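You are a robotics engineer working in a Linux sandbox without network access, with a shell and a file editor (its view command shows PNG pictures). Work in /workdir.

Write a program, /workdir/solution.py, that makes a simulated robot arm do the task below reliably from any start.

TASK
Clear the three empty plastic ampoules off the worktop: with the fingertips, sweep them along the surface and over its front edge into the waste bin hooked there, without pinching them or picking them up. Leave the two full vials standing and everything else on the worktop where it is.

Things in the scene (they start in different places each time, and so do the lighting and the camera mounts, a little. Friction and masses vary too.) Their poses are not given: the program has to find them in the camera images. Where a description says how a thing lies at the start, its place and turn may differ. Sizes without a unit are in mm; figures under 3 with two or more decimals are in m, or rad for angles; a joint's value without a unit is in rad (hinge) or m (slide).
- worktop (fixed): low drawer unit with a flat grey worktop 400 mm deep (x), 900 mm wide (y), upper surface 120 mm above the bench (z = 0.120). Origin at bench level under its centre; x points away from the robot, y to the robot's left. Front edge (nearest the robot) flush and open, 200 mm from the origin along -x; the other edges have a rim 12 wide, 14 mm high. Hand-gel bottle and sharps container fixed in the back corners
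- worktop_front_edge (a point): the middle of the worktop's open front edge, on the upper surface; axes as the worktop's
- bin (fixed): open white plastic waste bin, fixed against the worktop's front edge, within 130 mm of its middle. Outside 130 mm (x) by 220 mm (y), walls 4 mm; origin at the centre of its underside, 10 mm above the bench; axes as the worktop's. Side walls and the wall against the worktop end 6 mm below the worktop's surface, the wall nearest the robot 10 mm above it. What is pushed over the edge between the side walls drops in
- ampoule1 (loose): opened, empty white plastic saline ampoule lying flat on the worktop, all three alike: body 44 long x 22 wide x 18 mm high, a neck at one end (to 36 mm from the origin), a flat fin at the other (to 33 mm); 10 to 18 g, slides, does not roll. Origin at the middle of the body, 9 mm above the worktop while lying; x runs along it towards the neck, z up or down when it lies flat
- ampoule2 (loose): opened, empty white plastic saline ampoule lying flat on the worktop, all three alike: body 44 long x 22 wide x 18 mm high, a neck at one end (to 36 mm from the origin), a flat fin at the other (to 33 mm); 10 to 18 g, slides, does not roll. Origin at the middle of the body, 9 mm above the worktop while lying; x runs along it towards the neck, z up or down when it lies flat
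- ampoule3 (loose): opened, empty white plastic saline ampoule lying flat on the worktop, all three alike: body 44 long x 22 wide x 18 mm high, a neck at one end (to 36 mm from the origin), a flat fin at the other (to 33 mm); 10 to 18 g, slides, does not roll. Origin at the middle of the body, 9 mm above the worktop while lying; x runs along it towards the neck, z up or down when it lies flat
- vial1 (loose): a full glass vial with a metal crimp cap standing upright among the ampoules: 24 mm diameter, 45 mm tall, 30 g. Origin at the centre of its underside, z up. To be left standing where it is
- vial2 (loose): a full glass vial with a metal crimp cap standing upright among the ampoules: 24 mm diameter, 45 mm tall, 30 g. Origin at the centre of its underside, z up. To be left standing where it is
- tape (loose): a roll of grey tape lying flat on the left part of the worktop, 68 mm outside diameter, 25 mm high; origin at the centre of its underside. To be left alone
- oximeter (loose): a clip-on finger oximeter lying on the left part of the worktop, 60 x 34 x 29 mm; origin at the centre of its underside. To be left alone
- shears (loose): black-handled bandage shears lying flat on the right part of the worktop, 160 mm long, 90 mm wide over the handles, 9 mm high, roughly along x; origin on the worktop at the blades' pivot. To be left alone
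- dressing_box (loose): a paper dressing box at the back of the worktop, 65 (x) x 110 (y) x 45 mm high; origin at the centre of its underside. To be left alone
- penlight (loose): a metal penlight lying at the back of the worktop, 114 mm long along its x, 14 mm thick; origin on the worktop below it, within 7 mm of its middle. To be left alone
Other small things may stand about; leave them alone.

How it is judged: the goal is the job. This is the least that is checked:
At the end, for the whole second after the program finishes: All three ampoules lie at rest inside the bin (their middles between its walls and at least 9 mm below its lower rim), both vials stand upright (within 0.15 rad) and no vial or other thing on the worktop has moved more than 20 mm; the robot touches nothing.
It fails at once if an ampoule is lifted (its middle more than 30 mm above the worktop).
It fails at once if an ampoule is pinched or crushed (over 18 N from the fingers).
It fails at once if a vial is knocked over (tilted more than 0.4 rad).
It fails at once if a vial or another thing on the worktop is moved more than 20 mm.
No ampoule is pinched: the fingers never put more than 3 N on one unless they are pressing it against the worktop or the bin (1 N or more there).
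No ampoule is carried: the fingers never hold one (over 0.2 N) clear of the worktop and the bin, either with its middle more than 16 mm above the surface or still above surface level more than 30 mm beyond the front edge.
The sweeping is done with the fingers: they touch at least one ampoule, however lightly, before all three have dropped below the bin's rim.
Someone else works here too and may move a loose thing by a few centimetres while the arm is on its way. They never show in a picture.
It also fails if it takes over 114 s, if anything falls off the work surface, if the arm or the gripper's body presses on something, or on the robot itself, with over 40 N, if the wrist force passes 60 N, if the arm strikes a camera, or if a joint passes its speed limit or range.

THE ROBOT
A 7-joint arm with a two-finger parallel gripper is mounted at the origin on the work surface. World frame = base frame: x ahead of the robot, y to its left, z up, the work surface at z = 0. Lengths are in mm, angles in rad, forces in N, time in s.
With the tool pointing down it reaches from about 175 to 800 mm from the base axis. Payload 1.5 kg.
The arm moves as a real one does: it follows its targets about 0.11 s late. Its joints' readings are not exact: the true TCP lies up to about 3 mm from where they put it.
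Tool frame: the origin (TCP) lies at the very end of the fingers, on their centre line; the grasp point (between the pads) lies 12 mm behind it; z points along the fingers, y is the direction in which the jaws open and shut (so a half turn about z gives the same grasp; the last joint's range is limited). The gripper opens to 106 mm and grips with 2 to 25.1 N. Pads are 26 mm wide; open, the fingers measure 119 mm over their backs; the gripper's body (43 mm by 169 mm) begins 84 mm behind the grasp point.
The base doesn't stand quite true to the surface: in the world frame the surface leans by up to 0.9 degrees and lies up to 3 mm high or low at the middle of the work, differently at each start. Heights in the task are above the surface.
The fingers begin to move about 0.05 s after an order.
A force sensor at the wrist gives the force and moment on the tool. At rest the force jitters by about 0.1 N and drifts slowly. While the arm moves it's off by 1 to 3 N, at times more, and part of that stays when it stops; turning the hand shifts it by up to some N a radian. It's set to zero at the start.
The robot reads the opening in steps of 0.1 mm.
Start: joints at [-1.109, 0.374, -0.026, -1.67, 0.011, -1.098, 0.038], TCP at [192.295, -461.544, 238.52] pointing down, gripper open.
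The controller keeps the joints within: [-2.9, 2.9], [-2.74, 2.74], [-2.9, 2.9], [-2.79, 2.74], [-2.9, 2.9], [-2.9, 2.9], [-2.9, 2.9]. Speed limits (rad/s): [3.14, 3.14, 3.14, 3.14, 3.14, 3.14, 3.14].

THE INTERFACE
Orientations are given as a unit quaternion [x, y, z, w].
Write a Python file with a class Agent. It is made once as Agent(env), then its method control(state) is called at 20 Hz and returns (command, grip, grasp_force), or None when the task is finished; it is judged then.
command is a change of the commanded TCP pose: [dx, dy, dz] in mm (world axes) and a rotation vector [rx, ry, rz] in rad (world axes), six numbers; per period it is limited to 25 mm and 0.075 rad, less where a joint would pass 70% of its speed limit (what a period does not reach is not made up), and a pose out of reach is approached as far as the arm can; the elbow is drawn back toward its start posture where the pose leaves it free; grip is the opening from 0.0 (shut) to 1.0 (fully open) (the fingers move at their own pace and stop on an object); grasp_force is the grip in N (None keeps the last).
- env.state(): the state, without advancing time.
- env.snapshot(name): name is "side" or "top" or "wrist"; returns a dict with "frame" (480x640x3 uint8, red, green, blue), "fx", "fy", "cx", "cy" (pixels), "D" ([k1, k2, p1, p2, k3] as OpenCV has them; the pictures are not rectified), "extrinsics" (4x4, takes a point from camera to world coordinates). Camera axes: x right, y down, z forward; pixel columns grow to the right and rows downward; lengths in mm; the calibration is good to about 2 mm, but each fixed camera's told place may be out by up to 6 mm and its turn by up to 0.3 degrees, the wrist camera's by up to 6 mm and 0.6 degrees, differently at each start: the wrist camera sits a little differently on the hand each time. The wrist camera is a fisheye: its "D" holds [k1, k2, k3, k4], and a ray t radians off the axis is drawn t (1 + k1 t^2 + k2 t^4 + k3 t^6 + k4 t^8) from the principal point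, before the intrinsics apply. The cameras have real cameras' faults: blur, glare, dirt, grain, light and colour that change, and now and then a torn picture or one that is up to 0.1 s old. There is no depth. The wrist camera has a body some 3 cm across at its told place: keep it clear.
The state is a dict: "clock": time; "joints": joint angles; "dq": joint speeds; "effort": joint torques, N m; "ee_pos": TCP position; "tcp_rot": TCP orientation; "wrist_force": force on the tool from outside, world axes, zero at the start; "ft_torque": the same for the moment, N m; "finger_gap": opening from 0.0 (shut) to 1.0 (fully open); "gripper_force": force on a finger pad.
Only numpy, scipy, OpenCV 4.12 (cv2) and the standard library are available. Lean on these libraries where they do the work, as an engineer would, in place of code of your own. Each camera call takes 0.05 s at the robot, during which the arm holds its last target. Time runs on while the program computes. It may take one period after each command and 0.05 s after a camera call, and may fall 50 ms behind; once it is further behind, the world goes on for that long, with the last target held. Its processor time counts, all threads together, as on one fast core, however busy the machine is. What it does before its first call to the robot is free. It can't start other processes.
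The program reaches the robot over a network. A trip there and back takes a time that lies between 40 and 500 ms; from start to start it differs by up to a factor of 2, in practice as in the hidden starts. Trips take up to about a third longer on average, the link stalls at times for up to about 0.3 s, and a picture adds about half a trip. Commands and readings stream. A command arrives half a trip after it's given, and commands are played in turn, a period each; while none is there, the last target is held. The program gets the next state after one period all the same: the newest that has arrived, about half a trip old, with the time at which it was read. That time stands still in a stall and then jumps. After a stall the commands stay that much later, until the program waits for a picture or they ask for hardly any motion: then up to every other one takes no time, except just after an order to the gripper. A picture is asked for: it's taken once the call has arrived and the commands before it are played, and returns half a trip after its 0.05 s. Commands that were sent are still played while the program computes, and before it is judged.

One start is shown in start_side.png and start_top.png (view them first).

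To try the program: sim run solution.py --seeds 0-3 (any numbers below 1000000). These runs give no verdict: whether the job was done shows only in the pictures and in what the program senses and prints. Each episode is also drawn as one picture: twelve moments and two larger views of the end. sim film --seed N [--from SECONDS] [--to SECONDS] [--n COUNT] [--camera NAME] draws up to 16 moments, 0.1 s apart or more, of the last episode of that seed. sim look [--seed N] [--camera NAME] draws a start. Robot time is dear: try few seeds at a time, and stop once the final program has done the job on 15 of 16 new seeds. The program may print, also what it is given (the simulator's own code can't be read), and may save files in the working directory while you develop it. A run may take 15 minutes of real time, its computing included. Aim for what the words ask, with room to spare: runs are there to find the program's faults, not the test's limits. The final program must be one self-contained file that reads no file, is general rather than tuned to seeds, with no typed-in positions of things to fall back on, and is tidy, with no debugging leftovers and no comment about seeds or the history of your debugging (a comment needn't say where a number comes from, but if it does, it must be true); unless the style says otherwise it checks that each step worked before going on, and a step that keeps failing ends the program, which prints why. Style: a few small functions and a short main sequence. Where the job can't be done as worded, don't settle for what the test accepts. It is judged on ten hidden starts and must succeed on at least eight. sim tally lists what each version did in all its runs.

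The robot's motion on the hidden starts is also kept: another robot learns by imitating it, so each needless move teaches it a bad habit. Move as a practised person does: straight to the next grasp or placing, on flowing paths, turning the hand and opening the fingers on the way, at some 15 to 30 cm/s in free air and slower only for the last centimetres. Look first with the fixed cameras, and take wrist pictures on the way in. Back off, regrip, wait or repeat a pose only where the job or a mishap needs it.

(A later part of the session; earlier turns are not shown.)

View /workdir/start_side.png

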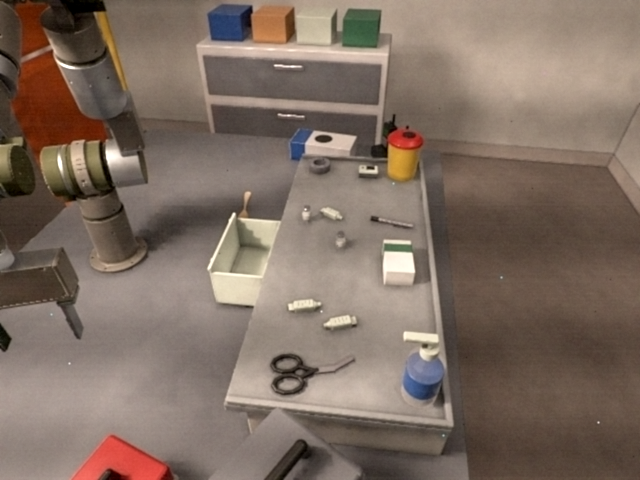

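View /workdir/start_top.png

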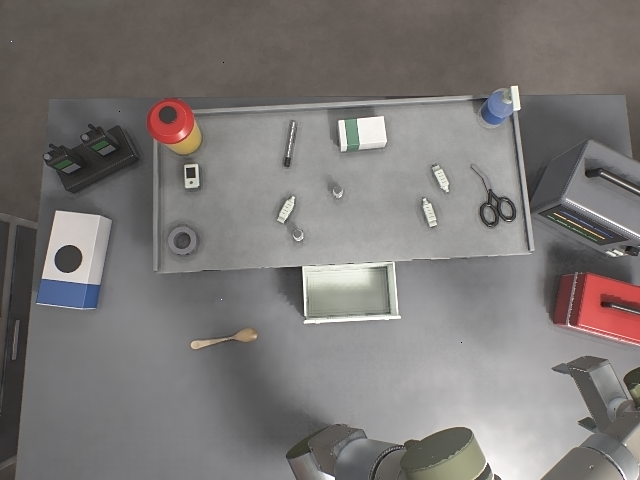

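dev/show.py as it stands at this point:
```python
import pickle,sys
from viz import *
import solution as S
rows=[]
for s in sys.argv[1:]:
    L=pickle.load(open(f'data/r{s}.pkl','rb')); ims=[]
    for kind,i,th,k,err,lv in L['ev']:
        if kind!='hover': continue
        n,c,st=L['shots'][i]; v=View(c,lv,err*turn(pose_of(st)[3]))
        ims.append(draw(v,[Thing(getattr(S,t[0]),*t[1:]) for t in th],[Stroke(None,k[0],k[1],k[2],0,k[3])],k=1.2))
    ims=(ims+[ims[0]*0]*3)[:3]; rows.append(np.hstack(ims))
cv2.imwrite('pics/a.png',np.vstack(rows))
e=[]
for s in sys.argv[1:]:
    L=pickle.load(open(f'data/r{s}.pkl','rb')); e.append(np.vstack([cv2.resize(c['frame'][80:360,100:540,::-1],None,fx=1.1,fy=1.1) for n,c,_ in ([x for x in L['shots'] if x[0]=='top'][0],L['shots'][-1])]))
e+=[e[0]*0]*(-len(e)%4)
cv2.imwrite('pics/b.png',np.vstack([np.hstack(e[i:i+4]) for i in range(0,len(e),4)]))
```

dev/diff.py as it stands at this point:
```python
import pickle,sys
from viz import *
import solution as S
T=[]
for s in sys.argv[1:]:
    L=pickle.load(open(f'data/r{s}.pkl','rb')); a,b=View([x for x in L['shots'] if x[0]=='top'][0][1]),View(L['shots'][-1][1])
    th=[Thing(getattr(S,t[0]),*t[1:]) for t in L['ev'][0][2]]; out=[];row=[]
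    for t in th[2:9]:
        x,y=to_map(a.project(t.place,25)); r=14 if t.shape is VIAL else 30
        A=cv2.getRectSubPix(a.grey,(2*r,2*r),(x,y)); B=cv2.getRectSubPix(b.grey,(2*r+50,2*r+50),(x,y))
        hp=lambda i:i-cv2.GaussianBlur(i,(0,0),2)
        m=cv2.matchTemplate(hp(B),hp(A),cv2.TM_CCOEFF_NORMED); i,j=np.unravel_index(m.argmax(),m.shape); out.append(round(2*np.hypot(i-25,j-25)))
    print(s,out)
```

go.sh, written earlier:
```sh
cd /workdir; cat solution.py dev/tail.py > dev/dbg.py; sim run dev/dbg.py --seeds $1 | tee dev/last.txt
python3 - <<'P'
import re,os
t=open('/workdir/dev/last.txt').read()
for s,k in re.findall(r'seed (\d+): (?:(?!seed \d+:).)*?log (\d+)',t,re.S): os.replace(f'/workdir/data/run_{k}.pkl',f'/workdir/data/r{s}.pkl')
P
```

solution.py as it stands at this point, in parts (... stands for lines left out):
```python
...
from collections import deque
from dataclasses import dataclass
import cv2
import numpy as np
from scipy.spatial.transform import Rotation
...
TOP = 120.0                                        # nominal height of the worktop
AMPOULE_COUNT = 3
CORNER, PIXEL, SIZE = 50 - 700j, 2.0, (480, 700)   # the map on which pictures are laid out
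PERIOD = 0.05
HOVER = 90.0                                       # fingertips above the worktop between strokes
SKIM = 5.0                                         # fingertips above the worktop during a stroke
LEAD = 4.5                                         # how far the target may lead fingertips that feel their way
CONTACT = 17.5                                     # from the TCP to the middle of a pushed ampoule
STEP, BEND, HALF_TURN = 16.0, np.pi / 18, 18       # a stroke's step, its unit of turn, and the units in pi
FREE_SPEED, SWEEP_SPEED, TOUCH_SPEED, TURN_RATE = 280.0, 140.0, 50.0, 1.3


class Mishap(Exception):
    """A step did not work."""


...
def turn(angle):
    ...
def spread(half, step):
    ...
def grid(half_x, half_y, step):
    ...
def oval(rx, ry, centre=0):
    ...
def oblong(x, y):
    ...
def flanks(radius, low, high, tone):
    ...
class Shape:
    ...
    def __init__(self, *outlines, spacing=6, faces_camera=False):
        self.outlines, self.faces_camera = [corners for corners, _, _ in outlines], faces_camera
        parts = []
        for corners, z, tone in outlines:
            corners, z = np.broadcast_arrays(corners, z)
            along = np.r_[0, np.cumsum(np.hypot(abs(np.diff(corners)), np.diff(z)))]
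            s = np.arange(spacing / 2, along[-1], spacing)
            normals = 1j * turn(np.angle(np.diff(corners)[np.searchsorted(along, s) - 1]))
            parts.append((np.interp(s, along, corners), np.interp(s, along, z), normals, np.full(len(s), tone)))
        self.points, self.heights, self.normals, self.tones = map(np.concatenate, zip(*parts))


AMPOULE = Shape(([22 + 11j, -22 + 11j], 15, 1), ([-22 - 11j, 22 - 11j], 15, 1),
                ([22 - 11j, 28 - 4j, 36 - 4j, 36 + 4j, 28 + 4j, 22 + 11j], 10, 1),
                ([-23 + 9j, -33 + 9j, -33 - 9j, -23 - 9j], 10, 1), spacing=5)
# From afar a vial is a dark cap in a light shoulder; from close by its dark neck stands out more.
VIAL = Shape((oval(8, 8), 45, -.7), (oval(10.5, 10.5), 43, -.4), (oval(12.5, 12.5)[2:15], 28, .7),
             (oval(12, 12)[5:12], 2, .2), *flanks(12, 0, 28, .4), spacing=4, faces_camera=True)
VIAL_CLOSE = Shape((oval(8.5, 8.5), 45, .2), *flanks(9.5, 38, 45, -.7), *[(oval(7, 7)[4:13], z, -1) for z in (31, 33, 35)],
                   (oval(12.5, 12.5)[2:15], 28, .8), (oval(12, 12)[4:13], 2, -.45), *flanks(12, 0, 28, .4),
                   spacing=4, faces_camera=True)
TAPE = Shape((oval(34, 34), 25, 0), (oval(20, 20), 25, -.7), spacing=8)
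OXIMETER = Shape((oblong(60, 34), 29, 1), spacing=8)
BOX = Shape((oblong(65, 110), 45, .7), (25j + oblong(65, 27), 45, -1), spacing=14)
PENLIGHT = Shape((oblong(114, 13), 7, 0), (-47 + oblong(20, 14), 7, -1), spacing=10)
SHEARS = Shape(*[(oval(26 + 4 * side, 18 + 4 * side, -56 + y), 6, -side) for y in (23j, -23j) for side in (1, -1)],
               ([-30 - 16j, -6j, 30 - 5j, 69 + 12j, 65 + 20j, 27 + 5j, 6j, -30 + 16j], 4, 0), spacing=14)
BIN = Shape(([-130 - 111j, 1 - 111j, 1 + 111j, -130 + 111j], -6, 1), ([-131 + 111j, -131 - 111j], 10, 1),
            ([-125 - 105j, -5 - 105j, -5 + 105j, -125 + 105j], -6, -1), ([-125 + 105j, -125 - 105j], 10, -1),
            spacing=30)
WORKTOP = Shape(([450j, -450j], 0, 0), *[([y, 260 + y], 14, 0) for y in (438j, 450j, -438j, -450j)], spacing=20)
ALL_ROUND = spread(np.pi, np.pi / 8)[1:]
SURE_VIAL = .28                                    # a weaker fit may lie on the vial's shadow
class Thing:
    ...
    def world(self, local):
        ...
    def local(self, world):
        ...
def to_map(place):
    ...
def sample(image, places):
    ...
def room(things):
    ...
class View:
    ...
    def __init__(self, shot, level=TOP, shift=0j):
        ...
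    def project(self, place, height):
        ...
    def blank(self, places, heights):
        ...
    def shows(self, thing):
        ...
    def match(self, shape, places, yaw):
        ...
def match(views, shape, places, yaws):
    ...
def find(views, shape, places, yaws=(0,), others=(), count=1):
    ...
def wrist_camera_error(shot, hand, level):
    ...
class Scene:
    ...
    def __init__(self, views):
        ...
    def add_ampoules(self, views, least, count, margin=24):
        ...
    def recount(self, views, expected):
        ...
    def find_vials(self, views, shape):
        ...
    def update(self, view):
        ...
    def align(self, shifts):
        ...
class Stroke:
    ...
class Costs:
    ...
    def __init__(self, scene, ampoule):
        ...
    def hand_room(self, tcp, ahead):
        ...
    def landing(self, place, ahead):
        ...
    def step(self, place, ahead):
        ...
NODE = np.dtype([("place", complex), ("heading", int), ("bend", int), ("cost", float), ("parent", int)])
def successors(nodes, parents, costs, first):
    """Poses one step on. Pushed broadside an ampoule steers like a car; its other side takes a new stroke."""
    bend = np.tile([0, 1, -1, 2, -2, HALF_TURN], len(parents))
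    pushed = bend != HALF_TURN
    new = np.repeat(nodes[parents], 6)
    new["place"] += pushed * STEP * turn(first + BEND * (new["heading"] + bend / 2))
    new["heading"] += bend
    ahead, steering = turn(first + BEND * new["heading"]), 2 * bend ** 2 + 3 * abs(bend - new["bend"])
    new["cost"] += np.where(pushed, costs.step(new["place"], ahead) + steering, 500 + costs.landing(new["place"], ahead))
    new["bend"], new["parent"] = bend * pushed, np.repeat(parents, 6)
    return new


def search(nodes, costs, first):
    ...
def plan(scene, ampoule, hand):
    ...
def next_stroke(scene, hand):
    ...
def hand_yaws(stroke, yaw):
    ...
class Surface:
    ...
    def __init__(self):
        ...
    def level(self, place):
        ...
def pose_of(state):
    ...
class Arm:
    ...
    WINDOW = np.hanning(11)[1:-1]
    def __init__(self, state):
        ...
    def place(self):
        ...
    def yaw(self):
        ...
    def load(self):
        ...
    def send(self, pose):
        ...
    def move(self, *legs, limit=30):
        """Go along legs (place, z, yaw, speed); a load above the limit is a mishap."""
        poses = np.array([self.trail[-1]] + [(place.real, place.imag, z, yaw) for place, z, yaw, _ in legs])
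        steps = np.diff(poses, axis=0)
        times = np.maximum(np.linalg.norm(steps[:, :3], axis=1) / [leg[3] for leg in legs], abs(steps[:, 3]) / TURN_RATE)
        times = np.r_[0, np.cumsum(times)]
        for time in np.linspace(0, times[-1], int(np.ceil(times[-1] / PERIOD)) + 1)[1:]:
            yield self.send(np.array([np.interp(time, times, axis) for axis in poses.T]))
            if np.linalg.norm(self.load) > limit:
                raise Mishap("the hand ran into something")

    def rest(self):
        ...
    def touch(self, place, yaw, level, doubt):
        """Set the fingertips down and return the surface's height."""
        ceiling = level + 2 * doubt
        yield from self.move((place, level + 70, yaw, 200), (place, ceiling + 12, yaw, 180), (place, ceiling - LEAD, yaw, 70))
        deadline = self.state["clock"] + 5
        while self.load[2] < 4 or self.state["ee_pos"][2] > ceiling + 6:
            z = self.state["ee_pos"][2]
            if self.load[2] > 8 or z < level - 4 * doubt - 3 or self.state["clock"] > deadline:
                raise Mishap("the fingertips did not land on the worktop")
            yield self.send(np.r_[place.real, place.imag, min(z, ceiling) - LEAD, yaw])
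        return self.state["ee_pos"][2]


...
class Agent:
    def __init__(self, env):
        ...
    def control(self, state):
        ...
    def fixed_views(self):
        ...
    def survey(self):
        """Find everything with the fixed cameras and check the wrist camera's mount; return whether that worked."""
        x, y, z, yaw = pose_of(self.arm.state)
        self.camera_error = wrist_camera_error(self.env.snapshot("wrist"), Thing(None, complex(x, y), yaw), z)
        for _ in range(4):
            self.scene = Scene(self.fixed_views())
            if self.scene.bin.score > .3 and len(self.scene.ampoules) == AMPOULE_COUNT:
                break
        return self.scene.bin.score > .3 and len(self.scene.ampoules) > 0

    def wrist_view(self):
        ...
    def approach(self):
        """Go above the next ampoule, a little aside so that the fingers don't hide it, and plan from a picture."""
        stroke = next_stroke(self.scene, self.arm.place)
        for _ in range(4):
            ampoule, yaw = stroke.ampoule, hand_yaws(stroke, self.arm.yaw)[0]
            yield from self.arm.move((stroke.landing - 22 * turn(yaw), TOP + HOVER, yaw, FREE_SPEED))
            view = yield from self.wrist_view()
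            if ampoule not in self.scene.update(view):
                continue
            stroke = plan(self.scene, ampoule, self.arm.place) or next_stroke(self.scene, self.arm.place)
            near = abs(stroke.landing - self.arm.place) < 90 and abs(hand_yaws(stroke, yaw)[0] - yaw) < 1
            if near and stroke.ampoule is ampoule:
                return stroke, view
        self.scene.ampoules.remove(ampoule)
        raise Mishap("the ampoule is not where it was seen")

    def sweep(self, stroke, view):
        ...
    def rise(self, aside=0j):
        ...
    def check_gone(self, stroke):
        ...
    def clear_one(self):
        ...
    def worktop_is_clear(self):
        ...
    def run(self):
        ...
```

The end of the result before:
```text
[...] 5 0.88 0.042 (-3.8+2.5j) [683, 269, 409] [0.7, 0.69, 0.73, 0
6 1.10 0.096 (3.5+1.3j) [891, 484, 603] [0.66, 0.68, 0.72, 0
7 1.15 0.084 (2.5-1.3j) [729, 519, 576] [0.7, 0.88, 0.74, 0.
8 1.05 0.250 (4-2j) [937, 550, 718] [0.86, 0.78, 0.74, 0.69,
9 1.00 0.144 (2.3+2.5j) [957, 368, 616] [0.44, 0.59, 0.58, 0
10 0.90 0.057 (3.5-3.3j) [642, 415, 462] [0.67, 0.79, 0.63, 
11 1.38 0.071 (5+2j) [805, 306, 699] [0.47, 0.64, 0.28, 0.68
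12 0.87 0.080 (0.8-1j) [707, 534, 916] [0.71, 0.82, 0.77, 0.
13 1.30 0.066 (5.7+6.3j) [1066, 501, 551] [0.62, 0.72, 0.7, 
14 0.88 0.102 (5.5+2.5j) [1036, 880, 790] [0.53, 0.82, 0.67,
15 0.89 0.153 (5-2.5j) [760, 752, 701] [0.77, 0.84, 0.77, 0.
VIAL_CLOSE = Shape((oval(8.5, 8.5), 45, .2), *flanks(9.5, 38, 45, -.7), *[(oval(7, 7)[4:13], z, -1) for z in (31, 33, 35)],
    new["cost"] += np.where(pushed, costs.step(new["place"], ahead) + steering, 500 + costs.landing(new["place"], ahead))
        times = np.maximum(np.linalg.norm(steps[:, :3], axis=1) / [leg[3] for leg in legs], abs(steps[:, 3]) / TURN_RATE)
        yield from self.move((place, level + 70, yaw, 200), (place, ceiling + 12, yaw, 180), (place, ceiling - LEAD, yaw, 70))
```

```bash
cd /workdir; python3 - <<'E'
s=open('solution.py').read()
def R(a,b):
    global s
    assert s.count(a)==1,a
    s=s.replace(a,b)
R('''        for _ in range(4):
            ampoule, yaw = stroke.ampoule, hand_yaws(stroke, self.arm.yaw)[0]
            yield from self.arm.move((stroke.landing - 22 * turn(yaw), TOP + HOVER, yaw, FREE_SPEED))
            view = yield from self.wrist_view()
            if ampoule not in self.scene.update(view):
                continue
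''','''        aside = 22
        for _ in range(4):
            ampoule, yaw = stroke.ampoule, hand_yaws(stroke, self.arm.yaw)[0]
            yield from self.arm.move((stroke.landing - aside * turn(yaw), TOP + HOVER, yaw, FREE_SPEED))
            view = yield from self.wrist_view()
            if ampoule not in self.scene.update(view) or ampoule.score < .65:
                aside = 70
                continue
''')
R("self.arm.place) < 90 and","self.arm.place) < aside + 65 and")
R('''        self.scene.ampoules.remove(ampoule)
        raise''','''        self.scene.ampoules.remove(ampoule)
        self.scene.add_ampoules([view], .68, 1)
        raise''')
R('''*flanks(9.5, 38, 45, -.7), *[(oval(7, 7)[4:13], z, -1) for z in (31, 33, 35)],
                   (oval(12.5, 12.5)[2:15], 28, .8), (oval(12, 12)[4:13], 2, -.45), *flanks(12, 0, 28, .4),
''','''*flanks(9.5, 38, 45, -.7),
                   *[(oval(7, 7)[4:13], z, -1) for z in (31, 33, 35)],
                   (oval(12.5, 12.5)[2:15], 28, .8), (oval(12, 12)[4:13], 2, -.45), *flanks(12, 0, 28, .4),
''')
R('''steering, 500 + costs.landing''','''steering,
                            NEW_STROKE + costs.landing''')
R('''FREE_SPEED, SWEEP''','''NEW_STROKE = 500.0                                 # mm of travel that one more stroke is worth
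FREE_SPEED, SWEEP''')
R('''        times = np.maximum(np.linalg.norm(steps[:, :3], axis=1) / [leg[3] for leg in legs], abs(steps[:, 3]) / TURN_RATE)
        times = np.r_[0, np.cumsum(times)]
''','''        travel = np.linalg.norm(steps[:, :3], axis=1) / [leg[3] for leg in legs]
        times = np.r_[0, np.cumsum(np.maximum(travel, abs(steps[:, 3]) / TURN_RATE))]
''')
R("180), (place, ceiling - LEAD","180),\n                             (place, ceiling - LEAD")
open('solution.py','w').write(s)
E
cp dev/tail.py dev/tail0.py; cat >> dev/tail.py <<'E'
NEW_STROKE=100.
_B=Agent
class Agent(_B):
    def survey(s):
        ok=super().survey(); rng=np.random.default_rng(int(s.scene.bin.place.real))
        a=min(s.scene.ampoules,key=lambda a:a.place.imag); a.place+=40*turn(rng.uniform(0,6.28)); a.yaw+=.5
        return ok
E
bash dev/go.sh 12-15 | grep -v drawn; cp dev/tail0.py dev/tail.py; python3 dev/show.py 12 13 14 15; python3 dev/diff.py 12 13 14 15
```

View /workdir/pics/a.png

View /workdir/pics/b.png

```text
seed 12: stopped at 4.08 s: the program stopped with an error, or used up its computing time (4.08 s, 0.42 s of it while the program computed)
  peaks (forces smoothed over 0.04 s; joint_speed as a share of its limit): {'wrist_N': 2.81, 'joint_speed': 0.16}
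  printed:
    Traceback (most recent call last):
      File "/workdir/dev/dbg.py", line 630, in control
        r=super().control(st); LOG['states'].append((st,None if r is None else r[0]))
      File "/workdir/dev/dbg.py", line 506, in control
        return next(self.script, None)
      File "/workdir/dev/dbg.py", line 611, in run
        yield from self.clear_one()
      File "/workdir/dev/dbg.py", line 586, in clear_one
        stroke, view = yield from self.approach()
                       ^^^^^^^^^^^^^^^^^^^^^^^^^^
      File "/workdir/dev/dbg.py", line 640, in approach
        mv=[(n[0][:4],round(min(abs(o[1]-n[1]) for o in old if o[0]==n[0])),round(n[3],2)) for n in new if n not in old]
                            ~~~^^^^^^^^^^^^^^^^^^^^^^^^^^^^^^^^^^^^^^^^^^^
    ValueError: min() iterable argument is empty
    err (0.3-1j) vials [0.52, 0.42] amp [0.92, 0.88, 0.87]
seed 13: stopped at 11.51 s: the program stopped with an error, or used up its computing time (11.51 s, 0.53 s of it while the program computed)
  peaks (forces smoothed over 0.04 s; joint_speed as a share of its limit): {'wrist_N': 9.44, 'joint_speed': 0.37}
  printed:
    Traceback (most recent call last):
      File "/workdir/dev/dbg.py", line 630, in control
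        r=super().control(st); LOG['states'].append((st,None if r is None else r[0]))
      File "/workdir/dev/dbg.py", line 506, in control
        return next(self.script, None)
      File "/workdir/dev/dbg.py", line 611, in run
        yield from self.clear_one()
      File "/workdir/dev/dbg.py", line 594, in clear_one
        yield from self.check_gone(stroke)
      File "/workdir/dev/dbg.py", line 647, in check_gone
        print('   gone',[(n[0][:4],round(min(abs(o[1]-n[1]) for o in old if o[0]==n[0])),round(n[3],2)) for n in new if n not in old])
                                         ~~~^^^^^^^^^^^^^^^^^^^^^^^^^^^^^^^^^^^^^^^^^^^
    ValueError: min() iterable argument is empty
    err (5.7+6.3j) vials [0.31, 0.16] amp [0.86, 0.77, 0.68]
    t=3.7 cost 561 True [('BIN', 4, 0.61), ('WORK', 4, 0.71), ('BOX', 4, 0.78), ('TAPE', 4, 0.53), ('OXIM', 4, 0.87), ('SHEA', 5, 0.72), ('PENL', 4, 0.67), ('VIAL', 4, 0.31), ('VIAL', 4, 0.16), ('AMPO', 4, 0.86), ('AMPO', 36, 0.91), ('AMPO', 4, 0.68)]
       level 120.0+-2.8 felt 119.5 t=10.2
seed 14: stopped at 4.58 s: the program stopped with an error, or used up its computing time (4.58 s, 0.38 s of it while the program computed)
  peaks (forces smoothed over 0.04 s; joint_speed as a share of its limit): {'wrist_N': 0.95, 'joint_speed': 0.17}
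  printed:
    Traceback (most recent call last):
      File "/workdir/dev/dbg.py", line 630, in control
        r=super().control(st); LOG['states'].append((st,None if r is None else r[0]))
      File "/workdir/dev/dbg.py", line 506, in control
        return next(self.script, None)
      File "/workdir/dev/dbg.py", line 611, in run
        yield from self.clear_one()
      File "/workdir/dev/dbg.py", line 586, in clear_one
        stroke, view = yield from self.approach()
                       ^^^^^^^^^^^^^^^^^^^^^^^^^^
      File "/workdir/dev/dbg.py", line 640, in approach
        mv=[(n[0][:4],round(min(abs(o[1]-n[1]) for o in old if o[0]==n[0])),round(n[3],2)) for n in new if n not in old]
                            ~~~^^^^^^^^^^^^^^^^^^^^^^^^^^^^^^^^^^^^^^^^^^^
    ValueError: min() iterable argument is empty
    err (5+2j) vials [0.35, 0.26] amp [0.89, 0.87, 0.87]
seed 15: stopped at 4.55 s: the program stopped with an error, or used up its computing time (4.55 s, 0.65 s of it while the program computed)
  peaks (forces smoothed over 0.04 s; joint_speed as a share of its limit): {'wrist_N': 0.91, 'joint_speed': 0.15}
  printed:
    Traceback (most recent call last):
      File "/workdir/dev/dbg.py", line 630, in control
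        r=super().control(st); LOG['states'].append((st,None if r is None else r[0]))
      File "/workdir/dev/dbg.py", line 506, in control
        return next(self.script, None)
      File "/workdir/dev/dbg.py", line 611, in run
        yield from self.clear_one()
      File "/workdir/dev/dbg.py", line 586, in clear_one
        stroke, view = yield from self.approach()
                       ^^^^^^^^^^^^^^^^^^^^^^^^^^
      File "/workdir/dev/dbg.py", line 640, in approach
        mv=[(n[0][:4],round(min(abs(o[1]-n[1]) for o in old if o[0]==n[0])),round(n[3],2)) for n in new if n not in old]
                            ~~~^^^^^^^^^^^^^^^^^^^^^^^^^^^^^^^^^^^^^^^^^^^
    ValueError: min() iterable argument is empty
    err (5.5-2.5j) vials [0.47, 0.3] amp [0.93, 0.93, 0.92]
4 run
Traceback (most recent call last):
  File "/workdir/dev/show.py", line 6, in <module>
    L=pickle.load(open(f'data/r{s}.pkl','rb')); ims=[]
                  ~~~~^^^^^^^^^^^^^^^^^^^^^^^
FileNotFoundError: [Errno 2] No such file or directory: 'data/r12.pkl'
Traceback (most recent call last):
  File "/workdir/dev/diff.py", line 6, in <module>
    L=pickle.load(open(f'data/r{s}.pkl','rb')); a,b=View([x for x in L['shots'] if x[0]=='top'][0][1]),View(L['shots'][-1][1])
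                  ~~~~^^^^^^^^^^^^^^^^^^^^^^^
FileNotFoundError: [Errno 2] No such file or directory: 'data/r12.pkl'
```

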